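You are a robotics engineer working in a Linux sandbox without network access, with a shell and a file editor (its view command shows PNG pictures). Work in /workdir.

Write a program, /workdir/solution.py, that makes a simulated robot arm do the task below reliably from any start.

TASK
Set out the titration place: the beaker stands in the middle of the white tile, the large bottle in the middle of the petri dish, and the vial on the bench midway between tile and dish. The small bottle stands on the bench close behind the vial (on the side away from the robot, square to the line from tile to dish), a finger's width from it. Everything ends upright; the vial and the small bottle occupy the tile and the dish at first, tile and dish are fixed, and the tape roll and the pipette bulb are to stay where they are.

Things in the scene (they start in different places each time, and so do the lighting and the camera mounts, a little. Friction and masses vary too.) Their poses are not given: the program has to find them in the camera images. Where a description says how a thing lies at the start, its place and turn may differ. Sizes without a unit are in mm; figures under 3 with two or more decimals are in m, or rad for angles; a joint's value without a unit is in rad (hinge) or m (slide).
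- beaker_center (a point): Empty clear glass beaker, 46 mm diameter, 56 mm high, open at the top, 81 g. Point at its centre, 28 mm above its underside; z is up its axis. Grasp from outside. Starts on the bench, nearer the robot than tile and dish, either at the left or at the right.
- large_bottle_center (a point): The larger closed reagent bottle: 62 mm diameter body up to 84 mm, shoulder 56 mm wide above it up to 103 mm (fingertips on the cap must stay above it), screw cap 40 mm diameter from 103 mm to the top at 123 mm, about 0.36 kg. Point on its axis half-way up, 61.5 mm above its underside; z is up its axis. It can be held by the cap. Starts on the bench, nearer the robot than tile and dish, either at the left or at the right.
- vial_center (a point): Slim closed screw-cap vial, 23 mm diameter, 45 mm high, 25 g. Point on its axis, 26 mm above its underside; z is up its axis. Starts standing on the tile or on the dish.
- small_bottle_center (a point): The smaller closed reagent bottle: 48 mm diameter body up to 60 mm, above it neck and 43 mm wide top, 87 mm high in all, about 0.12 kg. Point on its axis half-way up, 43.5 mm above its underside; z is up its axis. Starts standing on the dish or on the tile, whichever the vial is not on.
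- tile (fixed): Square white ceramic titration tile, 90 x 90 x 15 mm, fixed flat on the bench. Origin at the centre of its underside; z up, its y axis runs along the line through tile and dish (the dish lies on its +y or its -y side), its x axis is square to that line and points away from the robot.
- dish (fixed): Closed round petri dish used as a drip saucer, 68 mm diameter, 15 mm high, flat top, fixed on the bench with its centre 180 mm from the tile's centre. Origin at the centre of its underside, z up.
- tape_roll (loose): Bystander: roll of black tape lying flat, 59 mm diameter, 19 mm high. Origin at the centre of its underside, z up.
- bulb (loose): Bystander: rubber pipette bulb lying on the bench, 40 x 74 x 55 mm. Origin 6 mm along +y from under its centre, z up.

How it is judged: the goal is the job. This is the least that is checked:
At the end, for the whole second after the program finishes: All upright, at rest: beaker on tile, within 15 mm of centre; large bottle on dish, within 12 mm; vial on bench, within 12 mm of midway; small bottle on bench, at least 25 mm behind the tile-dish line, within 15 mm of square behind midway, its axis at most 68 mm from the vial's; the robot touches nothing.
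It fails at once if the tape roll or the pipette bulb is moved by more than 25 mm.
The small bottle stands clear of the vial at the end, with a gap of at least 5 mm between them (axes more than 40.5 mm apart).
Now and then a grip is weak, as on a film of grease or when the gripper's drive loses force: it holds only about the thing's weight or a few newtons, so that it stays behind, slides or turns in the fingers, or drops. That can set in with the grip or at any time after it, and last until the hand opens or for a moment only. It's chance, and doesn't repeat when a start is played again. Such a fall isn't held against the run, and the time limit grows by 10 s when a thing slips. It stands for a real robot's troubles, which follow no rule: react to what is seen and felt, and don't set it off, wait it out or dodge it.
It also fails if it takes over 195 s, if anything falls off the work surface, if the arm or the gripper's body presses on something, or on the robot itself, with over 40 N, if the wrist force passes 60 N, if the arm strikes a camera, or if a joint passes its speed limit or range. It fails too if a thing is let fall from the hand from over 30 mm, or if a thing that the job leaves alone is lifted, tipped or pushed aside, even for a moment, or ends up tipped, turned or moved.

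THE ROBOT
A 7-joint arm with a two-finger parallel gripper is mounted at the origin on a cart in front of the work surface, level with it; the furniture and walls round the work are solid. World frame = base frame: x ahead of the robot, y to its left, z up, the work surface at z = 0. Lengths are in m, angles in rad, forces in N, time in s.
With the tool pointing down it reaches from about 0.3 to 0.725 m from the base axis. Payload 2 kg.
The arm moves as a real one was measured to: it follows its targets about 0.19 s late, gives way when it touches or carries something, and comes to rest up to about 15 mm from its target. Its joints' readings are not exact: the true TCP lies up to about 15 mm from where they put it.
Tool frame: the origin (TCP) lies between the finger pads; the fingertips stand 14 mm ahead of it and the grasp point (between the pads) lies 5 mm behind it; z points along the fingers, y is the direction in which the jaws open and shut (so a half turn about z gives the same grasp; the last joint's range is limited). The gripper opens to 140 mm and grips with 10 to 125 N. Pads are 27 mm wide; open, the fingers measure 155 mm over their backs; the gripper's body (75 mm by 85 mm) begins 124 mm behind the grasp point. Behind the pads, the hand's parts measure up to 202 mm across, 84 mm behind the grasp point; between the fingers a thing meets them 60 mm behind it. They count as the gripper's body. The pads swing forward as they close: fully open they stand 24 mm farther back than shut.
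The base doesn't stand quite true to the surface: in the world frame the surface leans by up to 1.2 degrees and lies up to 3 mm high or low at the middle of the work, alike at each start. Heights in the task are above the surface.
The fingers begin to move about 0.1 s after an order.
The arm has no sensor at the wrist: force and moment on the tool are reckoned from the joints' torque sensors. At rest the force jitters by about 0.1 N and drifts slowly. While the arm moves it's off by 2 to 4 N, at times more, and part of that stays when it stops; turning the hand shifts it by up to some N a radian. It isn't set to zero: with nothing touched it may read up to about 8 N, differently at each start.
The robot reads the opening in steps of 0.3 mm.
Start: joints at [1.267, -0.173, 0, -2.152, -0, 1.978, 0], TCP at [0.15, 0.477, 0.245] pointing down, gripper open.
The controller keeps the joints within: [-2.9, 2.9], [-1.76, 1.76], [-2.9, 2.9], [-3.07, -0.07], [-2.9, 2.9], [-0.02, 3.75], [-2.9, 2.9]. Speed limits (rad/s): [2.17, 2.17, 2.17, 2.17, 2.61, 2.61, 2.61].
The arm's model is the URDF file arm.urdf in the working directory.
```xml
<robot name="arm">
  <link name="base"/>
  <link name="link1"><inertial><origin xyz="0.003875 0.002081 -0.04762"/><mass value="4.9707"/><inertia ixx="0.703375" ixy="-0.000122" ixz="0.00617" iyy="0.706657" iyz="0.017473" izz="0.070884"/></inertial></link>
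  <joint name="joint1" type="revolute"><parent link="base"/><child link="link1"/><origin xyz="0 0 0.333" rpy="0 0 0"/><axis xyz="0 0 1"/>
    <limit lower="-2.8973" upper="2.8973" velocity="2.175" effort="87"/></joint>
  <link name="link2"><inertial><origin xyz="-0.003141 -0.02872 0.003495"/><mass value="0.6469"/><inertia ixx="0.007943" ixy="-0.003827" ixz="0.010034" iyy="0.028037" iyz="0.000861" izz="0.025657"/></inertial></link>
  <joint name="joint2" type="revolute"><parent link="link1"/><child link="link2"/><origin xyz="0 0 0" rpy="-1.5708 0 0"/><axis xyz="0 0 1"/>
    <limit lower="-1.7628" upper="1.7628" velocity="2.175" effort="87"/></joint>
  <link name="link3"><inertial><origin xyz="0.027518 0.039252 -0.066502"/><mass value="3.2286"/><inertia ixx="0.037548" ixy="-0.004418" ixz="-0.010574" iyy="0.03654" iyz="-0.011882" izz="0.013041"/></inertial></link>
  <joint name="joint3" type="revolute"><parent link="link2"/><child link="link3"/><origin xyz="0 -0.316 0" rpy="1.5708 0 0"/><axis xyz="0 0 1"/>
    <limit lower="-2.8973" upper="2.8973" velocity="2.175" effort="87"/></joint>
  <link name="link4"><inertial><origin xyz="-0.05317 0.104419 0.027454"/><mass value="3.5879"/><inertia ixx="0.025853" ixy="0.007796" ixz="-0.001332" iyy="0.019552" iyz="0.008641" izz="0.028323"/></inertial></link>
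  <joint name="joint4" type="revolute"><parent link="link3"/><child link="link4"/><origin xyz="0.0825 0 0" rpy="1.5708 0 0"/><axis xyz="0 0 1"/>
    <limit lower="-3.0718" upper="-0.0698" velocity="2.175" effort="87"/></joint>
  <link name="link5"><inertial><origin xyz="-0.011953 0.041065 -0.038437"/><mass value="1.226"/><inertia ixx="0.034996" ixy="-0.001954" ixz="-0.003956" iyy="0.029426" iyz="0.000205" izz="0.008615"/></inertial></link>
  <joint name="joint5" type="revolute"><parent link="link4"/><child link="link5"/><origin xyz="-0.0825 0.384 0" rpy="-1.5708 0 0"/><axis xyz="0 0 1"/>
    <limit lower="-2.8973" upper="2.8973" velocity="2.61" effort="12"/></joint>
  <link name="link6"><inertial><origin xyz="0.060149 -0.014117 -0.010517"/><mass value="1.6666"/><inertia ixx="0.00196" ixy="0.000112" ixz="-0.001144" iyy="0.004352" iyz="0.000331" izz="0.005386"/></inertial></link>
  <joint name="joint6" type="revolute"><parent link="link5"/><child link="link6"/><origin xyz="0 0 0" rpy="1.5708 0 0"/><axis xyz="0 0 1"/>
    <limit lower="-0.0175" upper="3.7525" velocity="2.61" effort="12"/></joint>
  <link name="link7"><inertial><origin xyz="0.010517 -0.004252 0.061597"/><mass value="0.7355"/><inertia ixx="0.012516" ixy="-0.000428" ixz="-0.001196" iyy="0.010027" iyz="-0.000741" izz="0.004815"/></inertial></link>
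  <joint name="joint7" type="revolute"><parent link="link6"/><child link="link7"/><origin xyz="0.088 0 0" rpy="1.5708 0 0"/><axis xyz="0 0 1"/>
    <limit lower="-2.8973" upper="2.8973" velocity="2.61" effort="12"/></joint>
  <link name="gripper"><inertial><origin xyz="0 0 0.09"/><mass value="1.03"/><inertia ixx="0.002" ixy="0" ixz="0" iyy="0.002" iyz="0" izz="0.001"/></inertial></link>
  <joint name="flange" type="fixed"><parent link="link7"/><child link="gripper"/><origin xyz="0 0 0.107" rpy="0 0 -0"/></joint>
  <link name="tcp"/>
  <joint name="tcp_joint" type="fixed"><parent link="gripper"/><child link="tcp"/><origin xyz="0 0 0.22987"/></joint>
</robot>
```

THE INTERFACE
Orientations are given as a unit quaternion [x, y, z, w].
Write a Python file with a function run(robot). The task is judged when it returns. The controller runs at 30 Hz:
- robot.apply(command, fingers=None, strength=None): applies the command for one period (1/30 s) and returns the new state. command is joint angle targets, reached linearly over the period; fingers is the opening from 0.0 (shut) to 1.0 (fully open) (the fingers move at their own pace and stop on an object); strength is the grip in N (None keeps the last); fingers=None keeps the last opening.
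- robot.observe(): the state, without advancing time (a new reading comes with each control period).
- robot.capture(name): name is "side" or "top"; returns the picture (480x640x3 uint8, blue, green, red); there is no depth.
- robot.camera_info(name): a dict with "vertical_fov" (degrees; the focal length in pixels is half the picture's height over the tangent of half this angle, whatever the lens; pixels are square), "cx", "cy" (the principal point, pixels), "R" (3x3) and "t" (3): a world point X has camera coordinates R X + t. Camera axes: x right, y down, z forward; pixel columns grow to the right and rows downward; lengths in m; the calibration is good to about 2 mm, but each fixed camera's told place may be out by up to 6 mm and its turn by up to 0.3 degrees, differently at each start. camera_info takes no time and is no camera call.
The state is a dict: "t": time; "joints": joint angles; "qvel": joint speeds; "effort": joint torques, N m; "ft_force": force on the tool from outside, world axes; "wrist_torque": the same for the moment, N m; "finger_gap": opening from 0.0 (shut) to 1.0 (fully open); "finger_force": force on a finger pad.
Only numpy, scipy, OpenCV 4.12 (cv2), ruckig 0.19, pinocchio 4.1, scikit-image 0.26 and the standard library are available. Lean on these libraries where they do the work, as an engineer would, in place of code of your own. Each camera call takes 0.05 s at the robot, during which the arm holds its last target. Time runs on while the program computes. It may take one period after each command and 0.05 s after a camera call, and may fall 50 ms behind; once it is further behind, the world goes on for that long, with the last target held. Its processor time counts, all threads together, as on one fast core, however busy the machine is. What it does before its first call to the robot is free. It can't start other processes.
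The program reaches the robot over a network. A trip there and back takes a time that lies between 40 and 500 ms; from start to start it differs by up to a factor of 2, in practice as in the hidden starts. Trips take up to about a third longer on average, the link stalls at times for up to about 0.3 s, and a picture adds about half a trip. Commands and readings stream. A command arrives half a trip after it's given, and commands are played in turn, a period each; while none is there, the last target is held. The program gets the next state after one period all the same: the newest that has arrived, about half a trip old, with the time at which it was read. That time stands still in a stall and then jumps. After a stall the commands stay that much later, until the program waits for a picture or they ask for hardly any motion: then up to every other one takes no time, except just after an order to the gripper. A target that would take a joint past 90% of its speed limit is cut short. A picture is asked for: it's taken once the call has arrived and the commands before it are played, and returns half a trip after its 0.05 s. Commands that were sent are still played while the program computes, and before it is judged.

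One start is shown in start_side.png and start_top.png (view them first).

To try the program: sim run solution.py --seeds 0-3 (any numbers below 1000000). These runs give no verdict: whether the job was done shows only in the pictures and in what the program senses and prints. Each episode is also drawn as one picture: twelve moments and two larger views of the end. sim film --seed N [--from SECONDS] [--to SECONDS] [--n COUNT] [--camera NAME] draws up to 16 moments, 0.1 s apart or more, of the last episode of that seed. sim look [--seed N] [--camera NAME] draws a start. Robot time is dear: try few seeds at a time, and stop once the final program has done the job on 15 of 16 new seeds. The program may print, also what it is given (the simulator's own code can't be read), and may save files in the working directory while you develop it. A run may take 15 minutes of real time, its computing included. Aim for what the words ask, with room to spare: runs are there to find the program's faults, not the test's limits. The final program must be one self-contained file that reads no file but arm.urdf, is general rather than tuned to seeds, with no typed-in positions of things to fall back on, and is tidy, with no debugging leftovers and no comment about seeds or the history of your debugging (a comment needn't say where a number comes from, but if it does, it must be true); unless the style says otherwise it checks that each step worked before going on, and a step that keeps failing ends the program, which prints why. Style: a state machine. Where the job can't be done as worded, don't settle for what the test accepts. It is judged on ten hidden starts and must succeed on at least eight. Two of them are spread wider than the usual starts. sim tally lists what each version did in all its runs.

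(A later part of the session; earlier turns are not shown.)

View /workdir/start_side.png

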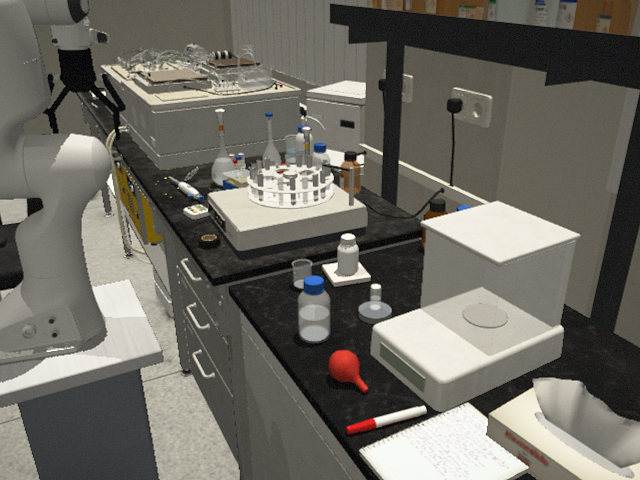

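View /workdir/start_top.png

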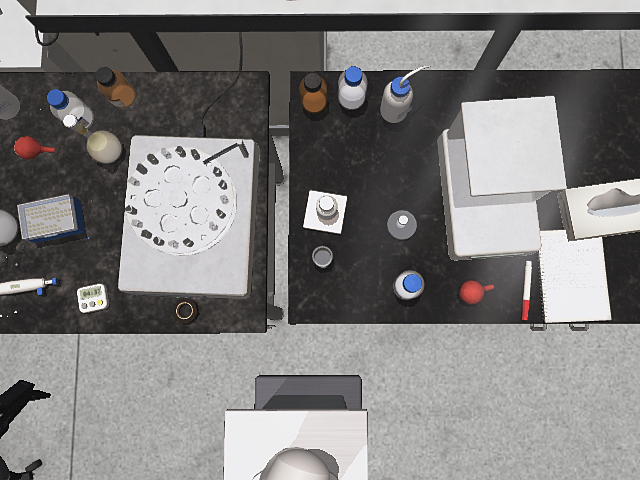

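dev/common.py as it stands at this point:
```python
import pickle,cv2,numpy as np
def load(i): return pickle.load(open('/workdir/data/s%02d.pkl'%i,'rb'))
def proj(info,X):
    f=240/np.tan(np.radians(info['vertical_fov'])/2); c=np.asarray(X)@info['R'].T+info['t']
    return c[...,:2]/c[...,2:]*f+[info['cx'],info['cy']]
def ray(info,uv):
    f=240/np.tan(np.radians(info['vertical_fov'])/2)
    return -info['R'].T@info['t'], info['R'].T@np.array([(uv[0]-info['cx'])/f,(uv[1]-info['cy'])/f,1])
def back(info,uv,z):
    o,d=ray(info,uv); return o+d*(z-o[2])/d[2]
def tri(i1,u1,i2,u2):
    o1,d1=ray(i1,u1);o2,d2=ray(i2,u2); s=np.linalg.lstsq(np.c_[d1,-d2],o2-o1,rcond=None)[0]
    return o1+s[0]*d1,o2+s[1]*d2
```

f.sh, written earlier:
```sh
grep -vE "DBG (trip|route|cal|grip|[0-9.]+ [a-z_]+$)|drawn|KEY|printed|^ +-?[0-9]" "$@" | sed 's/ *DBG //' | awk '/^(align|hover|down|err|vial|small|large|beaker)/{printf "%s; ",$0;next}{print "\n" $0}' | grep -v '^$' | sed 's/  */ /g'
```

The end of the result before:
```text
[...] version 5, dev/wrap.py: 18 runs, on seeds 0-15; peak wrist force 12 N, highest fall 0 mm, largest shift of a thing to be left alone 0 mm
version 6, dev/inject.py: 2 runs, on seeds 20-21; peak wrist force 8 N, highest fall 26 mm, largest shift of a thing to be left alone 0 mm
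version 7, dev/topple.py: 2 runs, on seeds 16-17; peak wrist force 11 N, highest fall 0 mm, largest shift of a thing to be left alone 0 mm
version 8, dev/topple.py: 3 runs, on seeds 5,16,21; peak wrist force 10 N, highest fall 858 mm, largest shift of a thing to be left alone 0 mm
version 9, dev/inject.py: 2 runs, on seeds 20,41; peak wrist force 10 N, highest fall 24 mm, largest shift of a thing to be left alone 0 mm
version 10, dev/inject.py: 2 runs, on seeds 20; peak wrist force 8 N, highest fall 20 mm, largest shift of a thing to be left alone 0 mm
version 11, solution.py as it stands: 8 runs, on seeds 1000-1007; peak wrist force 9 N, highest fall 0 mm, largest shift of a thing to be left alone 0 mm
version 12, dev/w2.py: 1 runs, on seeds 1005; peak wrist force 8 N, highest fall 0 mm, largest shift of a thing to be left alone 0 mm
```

```bash
cd /workdir && sed -n 310,328p solution.py; cat dev/bk.py; cat dev/fin1.log | sed -n '/seed 1005/,/seed 1006/p'
cat > dev/bk2.py <<'E'
import sys; sys.path.insert(0,'/workdir')
import pickle,cv2,numpy as np, solution as S
cases=[]
for s in [0,1,2,3,6,7,8,9,10,11,12,13,14,15,20,1005]:
    d=pickle.load(open(f'/workdir/data/r{s}.pkl','rb'))
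    cam=S.Camera(d['top_info']); tops=[p for p in d['pics'] if p[0]=='top']
    sc=S.Scene(); sc.survey(cam,tops[0][1])
    cases.append((s,cam,sc,tops[0][1],tops[-1][1]))
pickle.dump(cases,open('/workdir/dev/bk.pkl','wb'))
out=[]
for s,cam,sc,first,im in cases:
    m=sc.locate(cam,S.channels(im),sc.beaker,S.around(sc.tile,0.03,0.0015))
    c=cam.project(S.at_height(sc.tile,0.03)); K=7; R=24
    x0,y0=(c-R).astype(int)
    cr=cv2.resize(im[y0:y0+2*R,x0:x0+2*R],None,fx=K,fy=K,interpolation=cv2.INTER_CUBIC)
    if sc.beaker.xy is not None:
        for z in (0.015,0.071):
            for p in cam.project(S.rings(sc.beaker.xy,z,((0.023,0),)))[::2]:
                cv2.circle(cr,tuple(((p-[x0,y0]+.5)*K).astype(int)),1,(0,0,255) if z>.02 else (0,200,0),-1)
        print(s,round(m,2),np.round((sc.beaker.xy-sc.tile)*1e3,1),np.round(sc.tile,3))
    cv2.putText(cr,str(s),(5,15),0,.5,(0,255,255)); out.append(cr)
cv2.imwrite('/workdir/dev/z.png',np.vstack([np.hstack(out[i:i+4]) for i in range(0,16,4)]))
E
python3 dev/bk2.py
```

View /workdir/dev/z.png

```text
        self.vial.goal = (self.tile + self.dish) / 2
        self.set_small_goal(self.vial.goal)

    def set_small_goal(self, vial_xy):
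        """Square behind midway, a finger's width farther back than a vial at vial_xy."""
        along = (self.dish - self.tile) / norm(self.dish - self.tile)
        behind = np.array([along[1], -along[0]]) * np.sign(along[1])
        spacing = self.vial.radius + FINGER_WIDTH + self.small.radius
        self.small.goal = self.vial.goal + (spacing + (vial_xy - self.vial.goal) @ behind) * behind

    def find_fixtures(self, camera, image):
        def fit_tile(yaw, places):
            corners = TILE_HALF * np.sqrt(2) * heading(yaw + np.pi * np.arange(0.25, 2, 0.5))
            return *find_shape(camera, image, lambda xy: at_height(xy + corners, FIXTURE_HEIGHT),
                               FIXTURE_HEIGHT, places, 60), yaw

        def fit_dish(side):
            guess = self.tile + side * TILE_TO_DISH * heading(self.tile_yaw + np.pi / 2)
            profile = ((DISH_RADIUS, 0), (DISH_RADIUS, FIXTURE_HEIGHT))
import sys; sys.path.insert(0,'/workdir')
from common import *
import solution as S
R=pickle.load(open('res.pkl','rb'))
prof=((.0205,0),(.0205,.056))
for w in (-1,0,.3,.5):
 def es(image, edge, shifts, contrast, signed=True):
    points, normals = edge
    inner, outer = (cv2.remap(image, (shifts[:, None] + points + side * normals).astype(np.float32), None,cv2.INTER_LINEAR, borderMode=cv2.BORDER_REPLICATE) for side in (0.8, -0.8))
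    step=inner-outer; v=step / (np.abs(step) + contrast)
    return np.where(v>0,v,-w*v).mean(axis=1)
 S.edge_scores=es
 for c0 in (2,5):
  o=[]
  for s in map(int,sys.argv[1:]):
    d=pickle.load(open('../data/r%d.pkl'%s,'rb')); c=S.Camera(d['top_info']); im=S.channels(d['pics'][-1][1])['dark']
    P=S.around(R[s]['tile'],.045,.0025); f=lambda P,im=im:S.find_shape(c,im,lambda p:S.rings(p,.015,prof),.071,P,c0,False)
    sc,xy=f(P); o.append('%.2f/%.2f/%.2f %s'%(sc,f(P[S.norm(P-xy)>.011])[0],f(P,S.channels(d['pics'][-2][1])['dark'])[0],((xy-R[s]['tile'])*1e3).round()))
  print(w,c0,*o)
seed 1005: ran (178.29 s, 3.7 s of it while the program computed)
  peaks (forces smoothed over 0.04 s; joint_speed as a share of its limit): {'wrist_N': 8.56, 'joint_speed': 0.58}
  printed:
    [ 14.2 s] calibrated on 5 sightings of the fingertips
    [ 14.2 s] the hand has no room round the vial
    [ 32.6 s] from their places: vial 87.4 mm, small bottle 3.7 mm, large bottle 204.2 mm, beaker 106.0 mm
    [ 39.7 s] lift: the grip on the vial has gone weak
    [ 44.5 s] from their places: vial 85.2 mm, small bottle 3.5 mm, large bottle 204.2 mm, beaker 106.0 mm
    [ 63.5 s] from their places: vial 1.9 mm, small bottle 3.5 mm, large bottle 204.2 mm, beaker 106.0 mm
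    [ 84.0 s] from their places: vial 1.9 mm, small bottle 5.3 mm, large bottle 2.6 mm, beaker 106.0 mm
    [103.6 s] from their places: vial 1.9 mm, small bottle 5.3 mm, large bottle 2.6 mm, beaker 6.7 mm
    [121.0 s] from their places: vial 1.9 mm, small bottle 5.3 mm, large bottle 2.6 mm, beaker 14.5 mm
    [140.2 s] from their places: vial 1.9 mm, small bottle 5.3 mm, large bottle 2.6 mm, beaker 14.4 mm
    [158.4 s] from their places: vial 1.9 mm, small bottle 5.3 mm, large bottle 2.6 mm, beaker 18.0 mm
    [176.6 s] from their places: vial 1.9 mm, small bottle 5.3 mm, large bottle 2.6 mm, beaker 16.3 mm
    [176.6 s] giving up: no time is left, and still out of place: beaker
seed 1006: ran (109.57 s, 2.38 s of it while the program computed)
seed 1005 drawn, picture: /workdir/pics/film_101_1005.png
seed 1006 drawn, picture: /workdir/pics/film_101_1006.png
1 0.05 [-10.1   8.9] [ 0.611 -0.217]
```

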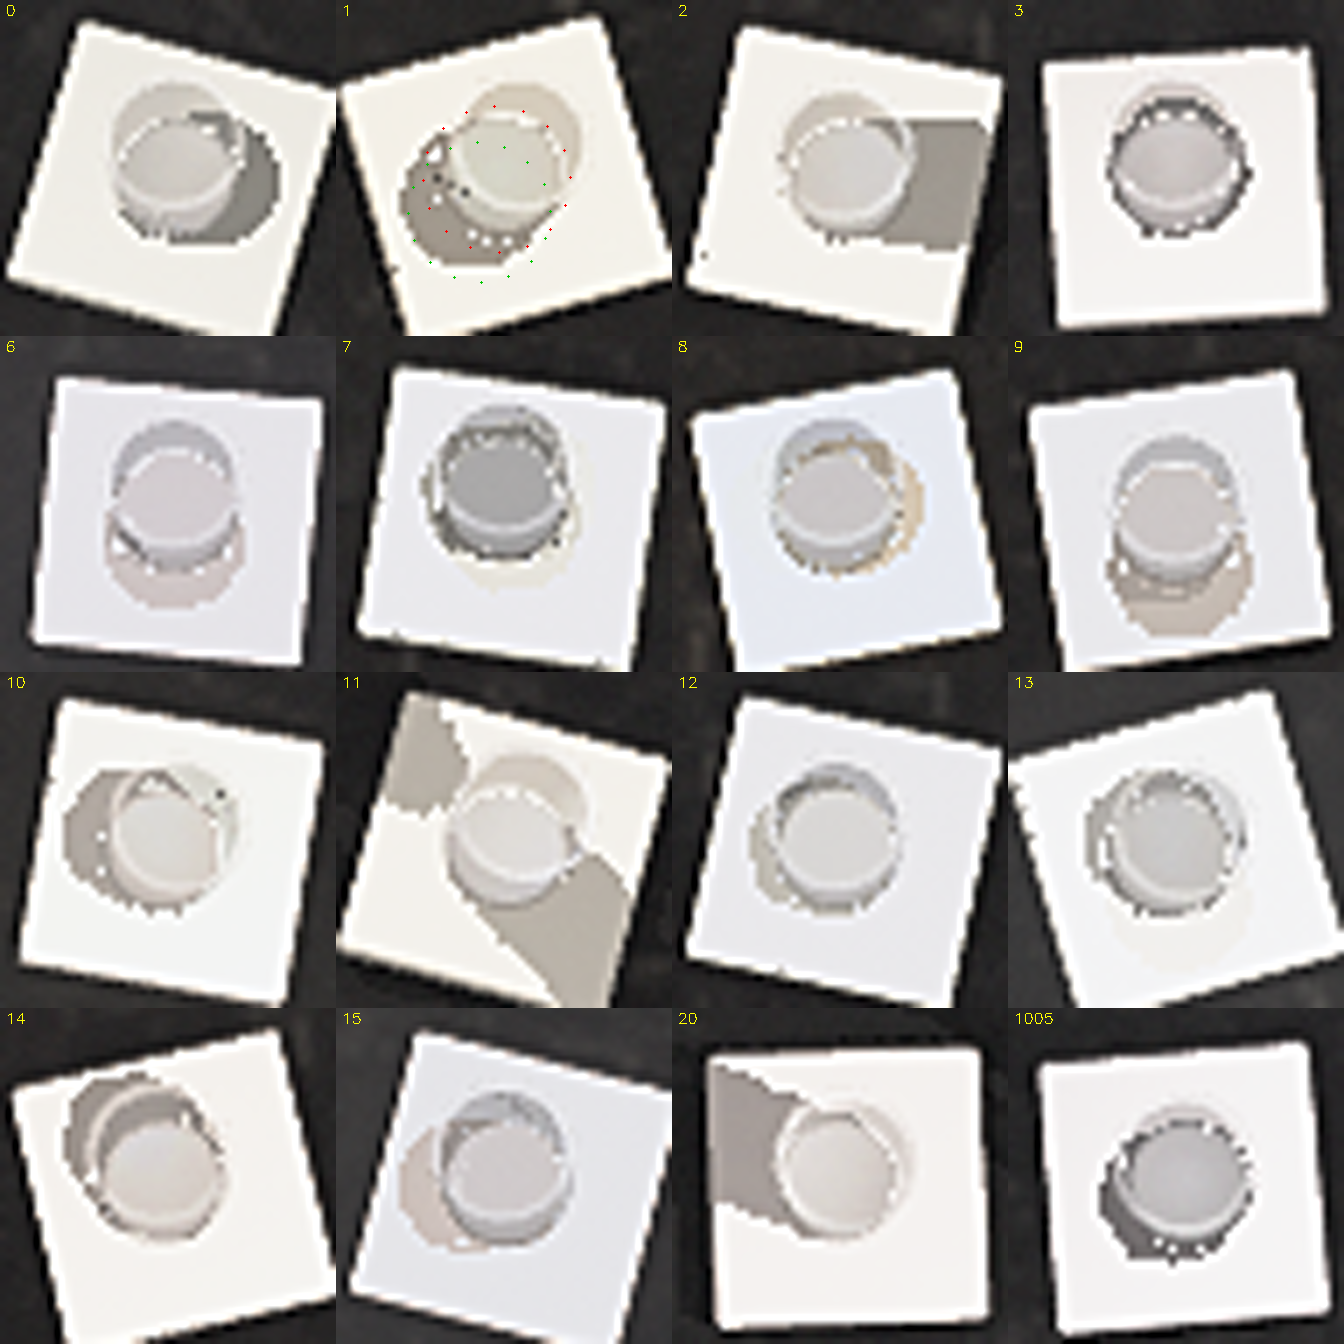

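```bash
cd /workdir && cat > dev/bk3.py <<'E'
import sys; sys.path.insert(0,'/workdir')
import pickle,cv2,numpy as np, solution as S
cases=pickle.load(open('/workdir/dev/bk.pkl','rb'))
def samp(im,px): 
    sh=px.shape[:-1]; return cv2.remap(im,px.reshape(-1,sh[-1],2).astype(np.float32),None,cv2.INTER_LINEAR).reshape(sh)
circ=S.heading(np.linspace(0,2*np.pi,48,endpoint=False))
def ring(cam,im,P,r,z): return samp(im,cam.project(S.at_height(P[:,None]+r*circ,z)))
sq=lambda v,c:v/(np.abs(v)+c)
def ridge(cam,im,P,r,z,d=.0022,c=4):
    m=ring(cam,im,P,r,z); return sq(m-(ring(cam,im,P,r-d,z)+ring(cam,im,P,r+d,z))/2,c).mean(1)
def ridge_in(cam,im,P,r,z,d=.0022,c=4):
    return sq(ring(cam,im,P,r,z)-ring(cam,im,P,r-d,z),c).mean(1)
def edge(cam,im,P,r,z,d=.0015,c=6):
    return np.abs(sq(ring(cam,im,P,r-d,z)-ring(cam,im,P,r+d,z),c)).mean(1)
if __name__=='__main__':
    rows=[]
    pos=[]
    for s,cam,sc,first,im in cases:
        for t in sc.things: t.xy=None
        m=sc.locate(cam,S.channels(im),sc.beaker,S.around(sc.tile,0.03,0.0015)); pos.append(sc.beaker.xy)
        print(s,round(m,2),None if sc.beaker.xy is None else np.round((sc.beaker.xy-sc.tile)*1e3,1),np.round(sc.tile,3))
    for z in (.015,.018,.071):
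        acc=[]
        for (s,cam,sc,first,im),p in zip(cases,pos):
            g=S.channels(im)['light']; acc.append([np.median(ring(cam,g,p[None],r,z)) for r in np.arange(.012,.028,.001)])
        print(z,np.round(np.mean(acc,0)))
    # rectified means
    out=[]
    for z in (.015,.071):
        a=[]
        for (s,cam,sc,first,im),p in zip(cases,pos):
            G=S.lattice(-.04,.04,-.04,.04,.0002).reshape(401,401,2)
            a.append(samp(S.channels(im)['light'],cam.project(S.at_height(p+G,z))))
        m=np.median(a,0); out.append(np.clip((m-170)*3.5,0,255))
    cv2.imwrite('/workdir/dev/z.png',np.hstack(out))
E
python3 dev/bk3.py
```

View /workdir/dev/z.png

```text
0 0.14 [-1.4 -0.4] [ 0.683 -0.053]
1 0.25 [1.5 2.8] [ 0.611 -0.217]
2 0.23 [-1.3 -1.1] [ 0.582 -0.048]
3 0.31 [1.7 2.1] [ 0.656 -0.071]
6 0.42 [2.2 1.5] [ 0.592 -0.068]
7 0.39 [4.1 2.8] [ 0.643 -0.054]
8 0.37 [1.3 3. ] [ 0.636 -0.073]
9 0.43 [-2.6  0.6] [ 0.566 -0.087]
10 0.28 [-1.3  2.8] [ 0.572 -0.206]
11 0.23 [ 0.9 -0.4] [ 0.617 -0.248]
12 0.35 [-1.4  2.1] [ 0.569 -0.063]
13 0.38 [-1.1  2.2] [ 0.561 -0.207]
14 0.39 [1.5 3.4] [ 0.572 -0.048]
15 0.39 [1.9 2.6] [ 0.601 -0.051]
20 0.16 [-0.   0.4] [ 0.539 -0.106]
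1005 0.14 [ 0.  -2.3] [ 0.48  -0.066]
0.015 [203. 203. 202. 202. 201. 200. 199. 197. 198. 201. 206. 211. 212. 215.
 218. 223.]
0.018 [203. 203. 203. 202. 201. 200. 198. 195. 195. 199. 204. 208. 211. 214.
 217. 223.]
0.071 [202. 202. 201. 200. 197. 195. 198. 208. 217. 220. 224. 227. 229. 231.
 233. 235.]
[ WARN:0@1.179] global loadsave.cpp:1063 imwrite_ Unsupported depth image for selected encoder is fallbacked to CV_8U.
```

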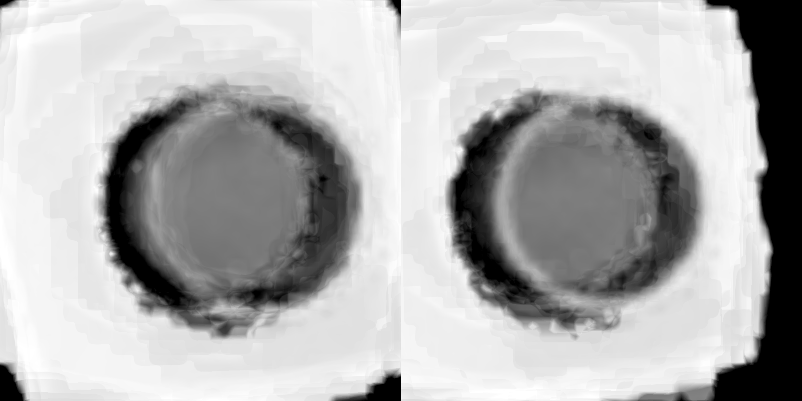

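```bash
cd /workdir && cat > dev/bk4.py <<'E'
import sys; sys.path.insert(0,'/workdir')
from bk3 import *
def run(name,f):
    o=[];gaps=[];pk=[];neg=[]
    for s,cam,sc,first,im in cases:
        g=S.channels(im)['light']; P=S.around(sc.tile,.03,.0007); v=f(cam,g,P); k=v.argmax()
        gap=v[k]-v[S.norm(P-P[k])>.004].max(); gaps.append(gap); pk.append(v[k])
        neg.append(f(cam,S.channels(first)['light'],P).max())
        o.append('%+.0f%+.0f'%tuple((P[k]-sc.tile)*1e3))
    print(name,'peak min %.2f gap min %.2f mean %.2f  neg max %.2f'%(min(pk),min(gaps),np.mean(gaps),max(neg)),*o)
for r in (.018,.0185,.019,.0195):
  for c in (2,5):
    run(f'in r{r} c{c}',lambda cam,g,P:sq(ring(cam,g,P,r+.0014,.071)-ring(cam,g,P,r-.0014,.071),c).mean(1))
for r in (.0195,.02,.0205):
    run(f'ridge r{r}',lambda cam,g,P:ridge(cam,g,P,r,.071))
for r in (.018,.019,.02):
    run(f'bottom r{r}',lambda cam,g,P:edge(cam,g,P,r,.017))
E
cd dev; python3 bk4.py
```

```text
in r0.018 c2 peak min 0.64 gap min 0.09 mean 0.27  neg max 0.81 +1+0 +1+1 +0-1 +3+3 +2+1 +5+3 +2+4 -1+1 +0+4 +1-1 +0+2 -1+1 +1+4 +2+2 +1+2 +1-1
in r0.018 c5 peak min 0.53 gap min 0.09 mean 0.24  neg max 0.74 +1+0 +1+1 +0-1 +3+3 +3+1 +5+3 +2+4 -1+1 +0+4 +1-1 +0+2 -1+1 +1+4 +2+2 +1+2 +1-1
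in r0.0185 c2 peak min 0.74 gap min 0.11 mean 0.34  neg max 0.92 +1+1 +1+1 +0-1 +3+3 +2+1 +5+3 +2+4 -1+1 +0+3 +1+0 +0+2 -1+2 +1+4 +2+2 +1+3 +1-1
in r0.0185 c5 peak min 0.63 gap min 0.12 mean 0.31  neg max 0.86 +0+1 +1+1 +0-1 +3+3 +2+1 +5+3 +2+4 -1+1 +0+3 +1+0 +0+2 -1+2 +1+4 +2+2 +1+2 +1-1
in r0.019 c2 peak min 0.78 gap min 0.20 mean 0.38  neg max 0.95 +1+0 +2+1 -1-1 +4+3 +3+1 +5+2 +2+3 +0+1 +0+3 +2+0 +1+2 +1+1 +2+3 +2+2 +1+1 +1-1
in r0.019 c5 peak min 0.66 gap min 0.17 mean 0.34  neg max 0.90 +1+0 +1+1 -1-1 +4+3 +3+1 +5+2 +2+3 -1+2 +0+3 +2+0 +1+2 -1+2 +2+3 +2+2 +1+1 +1-1
in r0.0195 c2 peak min 0.80 gap min 0.18 mean 0.37  neg max 0.92 +0+0 +2+0 +1-1 +4+4 +4+1 +6+2 +3+4 +0+2 +0+2 +3-1 +1+3 +1+1 +3+3 +3+1 +0+1 +1-2
in r0.0195 c5 peak min 0.66 gap min 0.16 mean 0.33  neg max 0.85 +1+0 +2+1 +1-1 +4+3 +4+1 +6+2 +3+4 -1+1 +0+2 +2-1 +1+3 +1+2 +2+3 +3+2 +0+1 +1-1
ridge r0.0195 peak min 0.36 gap min 0.00 mean 0.08  neg max 0.58 -15-16 +1+1 -11-2 -13+3 +3+1 -8+4 -13+4 -1+1 -13+8 +1+0 +0+2 -10+9 -8-1 +2+2 -1+4 +1-1
ridge r0.02 peak min 0.45 gap min 0.11 mean 0.24  neg max 0.61 +0+0 +1+1 +0-1 +3+3 +3+1 +5+2 +2+4 -1+1 +0+3 +1+0 +0+2 -1+2 +2+4 +2+2 +1+3 +1-1
ridge r0.0205 peak min 0.49 gap min 0.18 mean 0.33  neg max 0.61 +0+0 +1+1 +0+0 +3+3 +3+1 +5+2 +2+4 -1+1 +0+3 +1+0 +0+2 +0+2 +2+4 +2+3 +1+3 +1-1
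bottom r0.018 peak min 0.72 gap min 0.01 mean 0.06  neg max 0.90 +4-1 +2+1 +4+1 +4+3 +6+1 +9+6 +9+5 -1+1 +1+3 +3-2 +3+3 +1+1 +5+4 +6+4 +3+3 +1-3
bottom r0.019 peak min 0.77 gap min 0.00 mean 0.03  neg max 0.90 +0+1 +4+2 -1-1 +11+1 +6+1 +13+4 +15+4 +2+1 +4+2 +4-1 +1+1 +3+4 +3+3 +4+2 +1+3 +4-2
bottom r0.02 peak min 0.76 gap min 0.00 mean 0.02  neg max 0.88 +2+1 +4+0 +1+0 +6+5 +2-1 +18+3 +15+4 +9+1 +0+6 +4+0 -1+1 +6+3 +4+2 +3+1 +1+4 +3-1
```

```bash
cd /workdir && cat > dev/bk5.py <<'E'
import sys; sys.path.insert(0,'/workdir')
from bk3 import *
from functools import partial
emp={}
for s,cam,sc,first,im in cases:
    d=pickle.load(open(f'/workdir/data/r{s}.pkl','rb')); emp[s]=[p[1] for p in d['pics'] if p[0]=='top'][-2]
def run(name,prof,c,shade=None,mod=lambda x:x):
    o=[];gaps=[];pk=[];neg=[]
    for s,cam,sc,first,im in cases:
        P=S.around(sc.tile,.04,.002)
        def f(im,P):
            return S.find_shape(cam,S.channels(mod(im))['dark'],partial(S.rings,base=.015,profile=prof),.071,P,c)
        v,xy=f(im,P); 
        g=S.channels(mod(im))['dark']; e=S.outline(cam.project(S.rings(xy,.015,prof))); Q=S.around(xy,.03,.0007); Q=Q[S.norm(Q-xy)>.004]
        v2=S.edge_scores(g,e,cam.project(S.at_height(Q,.071))-cam.project(S.at_height(xy,.071)),c).max()
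        gaps.append(v-v2); pk.append(v); neg.append(f(emp[s],P)[0])
        o.append('%+.0f%+.0f'%tuple((xy-sc.tile)*1e3))
    print(name,'peak min %.2f gap min %.2f mean %.2f  neg max %.2f'%(min(pk),min(gaps),np.mean(gaps),max(neg)),*o)
run('hull',S.GLASS_ON_WHITE,2)
for r in (.0188,.0192,.0196):
  for c in (2,3): run(f'rim {r} {c}',((r,.056),),c)
rng=np.random.default_rng(0)
for n,m in (('dark',lambda f:f*.55),('bright',lambda f:(f*1.12).clip(0,255)),('noise',lambda f:f+rng.normal(0,3,f.shape)),('blur',lambda f:cv2.GaussianBlur(f*1.,(0,0),.6))):
    run('hull '+n,S.GLASS_ON_WHITE,2,mod=m); run('rim  '+n,((.0192,.056),),2,mod=m)
E
cd dev; python3 bk5.py
```

```text
hull peak min 0.63 gap min 0.01 mean 0.27  neg max 0.77 -1-0 +1+1 -1-1 +2+2 +2+1 +4+2 +1+3 -2+1 -1+3 +1-0 -2+2 -1+2 +2+3 +0+3 -0+0 -6+4
rim 0.0188 2 peak min 0.82 gap min 0.20 mean 0.35  neg max 0.91 -0-0 +2+1 -0-0 +4+2 +3+0 +5+2 +3+4 -1+2 +0+3 +1+0 +1+2 -1+2 +2+3 +2+2 +1+2 +1-1
rim 0.0188 3 peak min 0.78 gap min 0.20 mean 0.35  neg max 0.87 -0-0 +2+1 -0-0 +3+3 +3+0 +5+2 +3+4 -1+2 +0+3 +1+0 +1+2 -1+2 +2+3 +2+2 +1+2 +1-1
rim 0.0192 2 peak min 0.82 gap min 0.20 mean 0.37  neg max 0.92 +0-0 +2+1 +0-0 +4+2 +4+1 +5+3 +3+3 -0+2 +0+2 +2+0 +1+2 -0+3 +2+3 +2+2 +1+1 +2-1
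rim 0.0192 3 peak min 0.78 gap min 0.19 mean 0.36  neg max 0.89 +0-0 +2+1 +0-0 +4+2 +3+1 +5+3 +3+3 -0+2 +0+2 +2+0 +1+2 -1+2 +2+3 +2+2 +1+1 +2-1
rim 0.0196 2 peak min 0.78 gap min 0.17 mean 0.36  neg max 0.92 +0+0 +2+0 +1-0 +4+3 +4+1 +5+3 +3+3 +0+2 +0+2 +2-0 +2+2 -0+2 +3+3 +3+2 +1+1 +2-2
rim 0.0196 3 peak min 0.74 gap min 0.17 mean 0.36  neg max 0.89 +0+0 +2+0 +1-0 +4+3 +4+1 +5+3 +3+3 +0+2 +0+2 +2-0 +2+2 -0+2 +3+3 +3+2 +1+1 +2-2
hull dark peak min 0.59 gap min 0.05 mean 0.27  neg max 0.72 -1-0 +1+2 -1-1 +2+2 +2+1 +4+2 +1+4 -2+1 -1+3 +1-0 -2+2 -1+2 +2+3 +0+3 +0+1 -6+4
rim  dark peak min 0.75 gap min 0.18 mean 0.36  neg max 0.87 +0-0 +2+1 +0-0 +4+3 +3+1 +5+3 +3+3 -0+2 +0+2 +2+0 +1+2 -1+2 +2+3 +2+2 +1+1 +2-1
hull bright peak min 0.49 gap min 0.03 mean 0.24  neg max 0.75 -1+0 +1+2 -2-1 +1+2 +2+1 +4+2 +1+3 -2+1 -1+4 +0-1 -2+2 -1+2 +2+4 +0+2 -2+2 -5-2
rim  bright peak min 0.76 gap min 0.20 mean 0.39  neg max 0.92 +0-0 +2+1 +0-0 +4+3 +4+1 +5+3 +3+3 -0+2 +0+2 +2+0 +1+2 -1+2 +2+3 +2+2 +1+1 +2-1
hull noise peak min 0.63 gap min 0.03 mean 0.27  neg max 0.74 -1-0 +1+1 -1-1 +2+2 +2+1 +4+3 +1+4 -2+1 -1+3 +1-0 -2+2 -1+2 +2+3 +0+3 +0+1 -6+4
rim  noise peak min 0.82 gap min 0.21 mean 0.36  neg max 0.92 +0-0 +2+1 +0-0 +4+2 +3+0 +5+3 +3+3 -0+2 +0+2 +2+0 +1+2 -1+2 +2+3 +2+2 +0+1 +2-1
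hull blur peak min 0.61 gap min -0.01 mean 0.16  neg max 0.76 -1+1 -10+11 -3-2 +2+2 +2+1 +4+2 +1+3 -3+1 -1+3 +0-1 -1+2 -2+2 +1+3 +1+3 -0+1 -4+1
rim  blur peak min 0.72 gap min 0.18 mean 0.30  neg max 0.89 +2+0 +3-0 +0-0 +5+3 +4+0 +6+3 +4+3 +0+2 +1+2 +4-1 +2+2 +1+2 +3+3 +3+2 +1+0 +2-1
```

```bash
cd /workdir && cat > dev/bk6.py <<'E'
import sys; sys.path.insert(0,'/workdir')
from bk3 import *
from functools import partial
for s,cam,sc,first,im in cases:
    d=pickle.load(open(f'/workdir/data/r{s}.pkl','rb')); tops=[p[1] for p in d['pics'] if p[0]=='top']
    print(s,['%.2f'%S.find_shape(cam,S.channels(t)['dark'],partial(S.rings,base=.015,profile=((.0192,.056),)),.071,S.around(sc.tile,.045,.002),2)[0] for t in tops])
s,cam,sc,first,im=cases[-1]
print(sc.tile,sc.dish,[(t.name,t.xy.round(3),t.goal.round(3)) for t in sc.things])
t=sc.vial
for xy in (t.xy,t.goal): print(np.round(1e3*sc.clearance(t,xy,S.YAWS,sc.support(xy)+.025,.053)))
cv2.imwrite('z.png',cv2.resize(first[100:420,200:600],None,fx=2.5,fy=2.5))
# spread of starts
from common import load
R=[]
for i in range(60):
    d=load(i); c=S.Scene(); c.survey(S.Camera(d['top_info']),d['top'])
    R.append([*c.tile,*c.dish,*c.large.xy,*c.beaker.xy,S.norm(c.large.xy-c.vial.goal),S.norm(c.beaker.xy-c.vial.goal),*c.small.goal])
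print(np.round(np.min(R,0),3));print(np.round(np.max(R,0),3))
E
cd dev; python3 bk6.py
```

View /workdir/dev/z.png

```text
0 ['0.71', '0.72', '0.72', '0.73', '0.35', '0.30', '0.92', '0.92', '0.92', '0.92', '0.92']
1 ['0.35', '0.36', '0.36', '0.45', '0.32', '0.32', '0.32', '0.91', '0.91', '0.91', '0.91', '0.91']
2 ['0.43', '0.41', '0.44', '0.32', '0.31', '0.32', '0.31', '0.30', '0.87']
3 ['0.42', '0.44', '0.44', '0.37', '0.32', '0.33', '0.84']
6 ['0.87', '0.86', '0.87', '0.86', '0.32', '0.35', '0.33', '0.88']
7 ['0.96', '0.96', '0.96', '0.96', '0.32', '0.32', '0.95']
8 ['0.51', '0.55', '0.56', '0.32', '0.32', '0.31', '0.33', '0.92']
9 ['0.52', '0.52', '0.52', '0.32', '0.36', '0.31', '0.31', '0.33', '0.88']
10 ['0.96', '0.96', '0.96', '0.96', '0.31', '0.29', '0.84']
11 ['0.43', '0.43', '0.45', '0.30', '0.42', '0.38', '0.82']
12 ['0.40', '0.41', '0.41', '0.32', '0.30', '0.32', '0.84']
13 ['0.94', '0.95', '0.94', '0.94', '0.30', '0.30', '0.88']
14 ['0.89', '0.89', '0.89', '0.89', '0.29', '0.30', '0.86']
15 ['0.43', '0.46', '0.41', '0.30', '0.31', '0.30', '0.83']
20 ['0.84', '0.85', '0.80', '0.86', '0.88', '0.30', '0.30', '0.86']
1005 ['0.43', '0.43', '0.43', '0.43', '0.33', '0.34', '0.90']
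[ 0.47999139 -0.06571512] [ 0.49531374 -0.24595512] [('vial', array([ 0.489, -0.068]), array([ 0.488, -0.156])), ('small bottle', array([ 0.496, -0.246]), array([ 0.541, -0.151])), ('large bottle', array([ 0.382, -0.416]), array([ 0.495, -0.246])), ('beaker', array([ 0.446, -0.166]), array([ 0.48 , -0.066]))]
[44. 42. 42. 44. 44. 42. 42. 44. 48. 53. 59. 66. 69. 69. 67. 60. 54. 49.]
[-23. -18. -11.  -6.  -3.  -9.  -7.  -6.  -9.  -4.   1.  -2.  -7. -13.
 -20. -23. -23. -23.]
[ 0.503 -0.268  0.473 -0.287  0.389 -0.35   0.367 -0.363  0.09   0.074
  0.548 -0.207]
[ 0.706 -0.025  0.698 -0.028  0.535 -0.014  0.561 -0.017  0.315  0.306
  0.746 -0.106]
```

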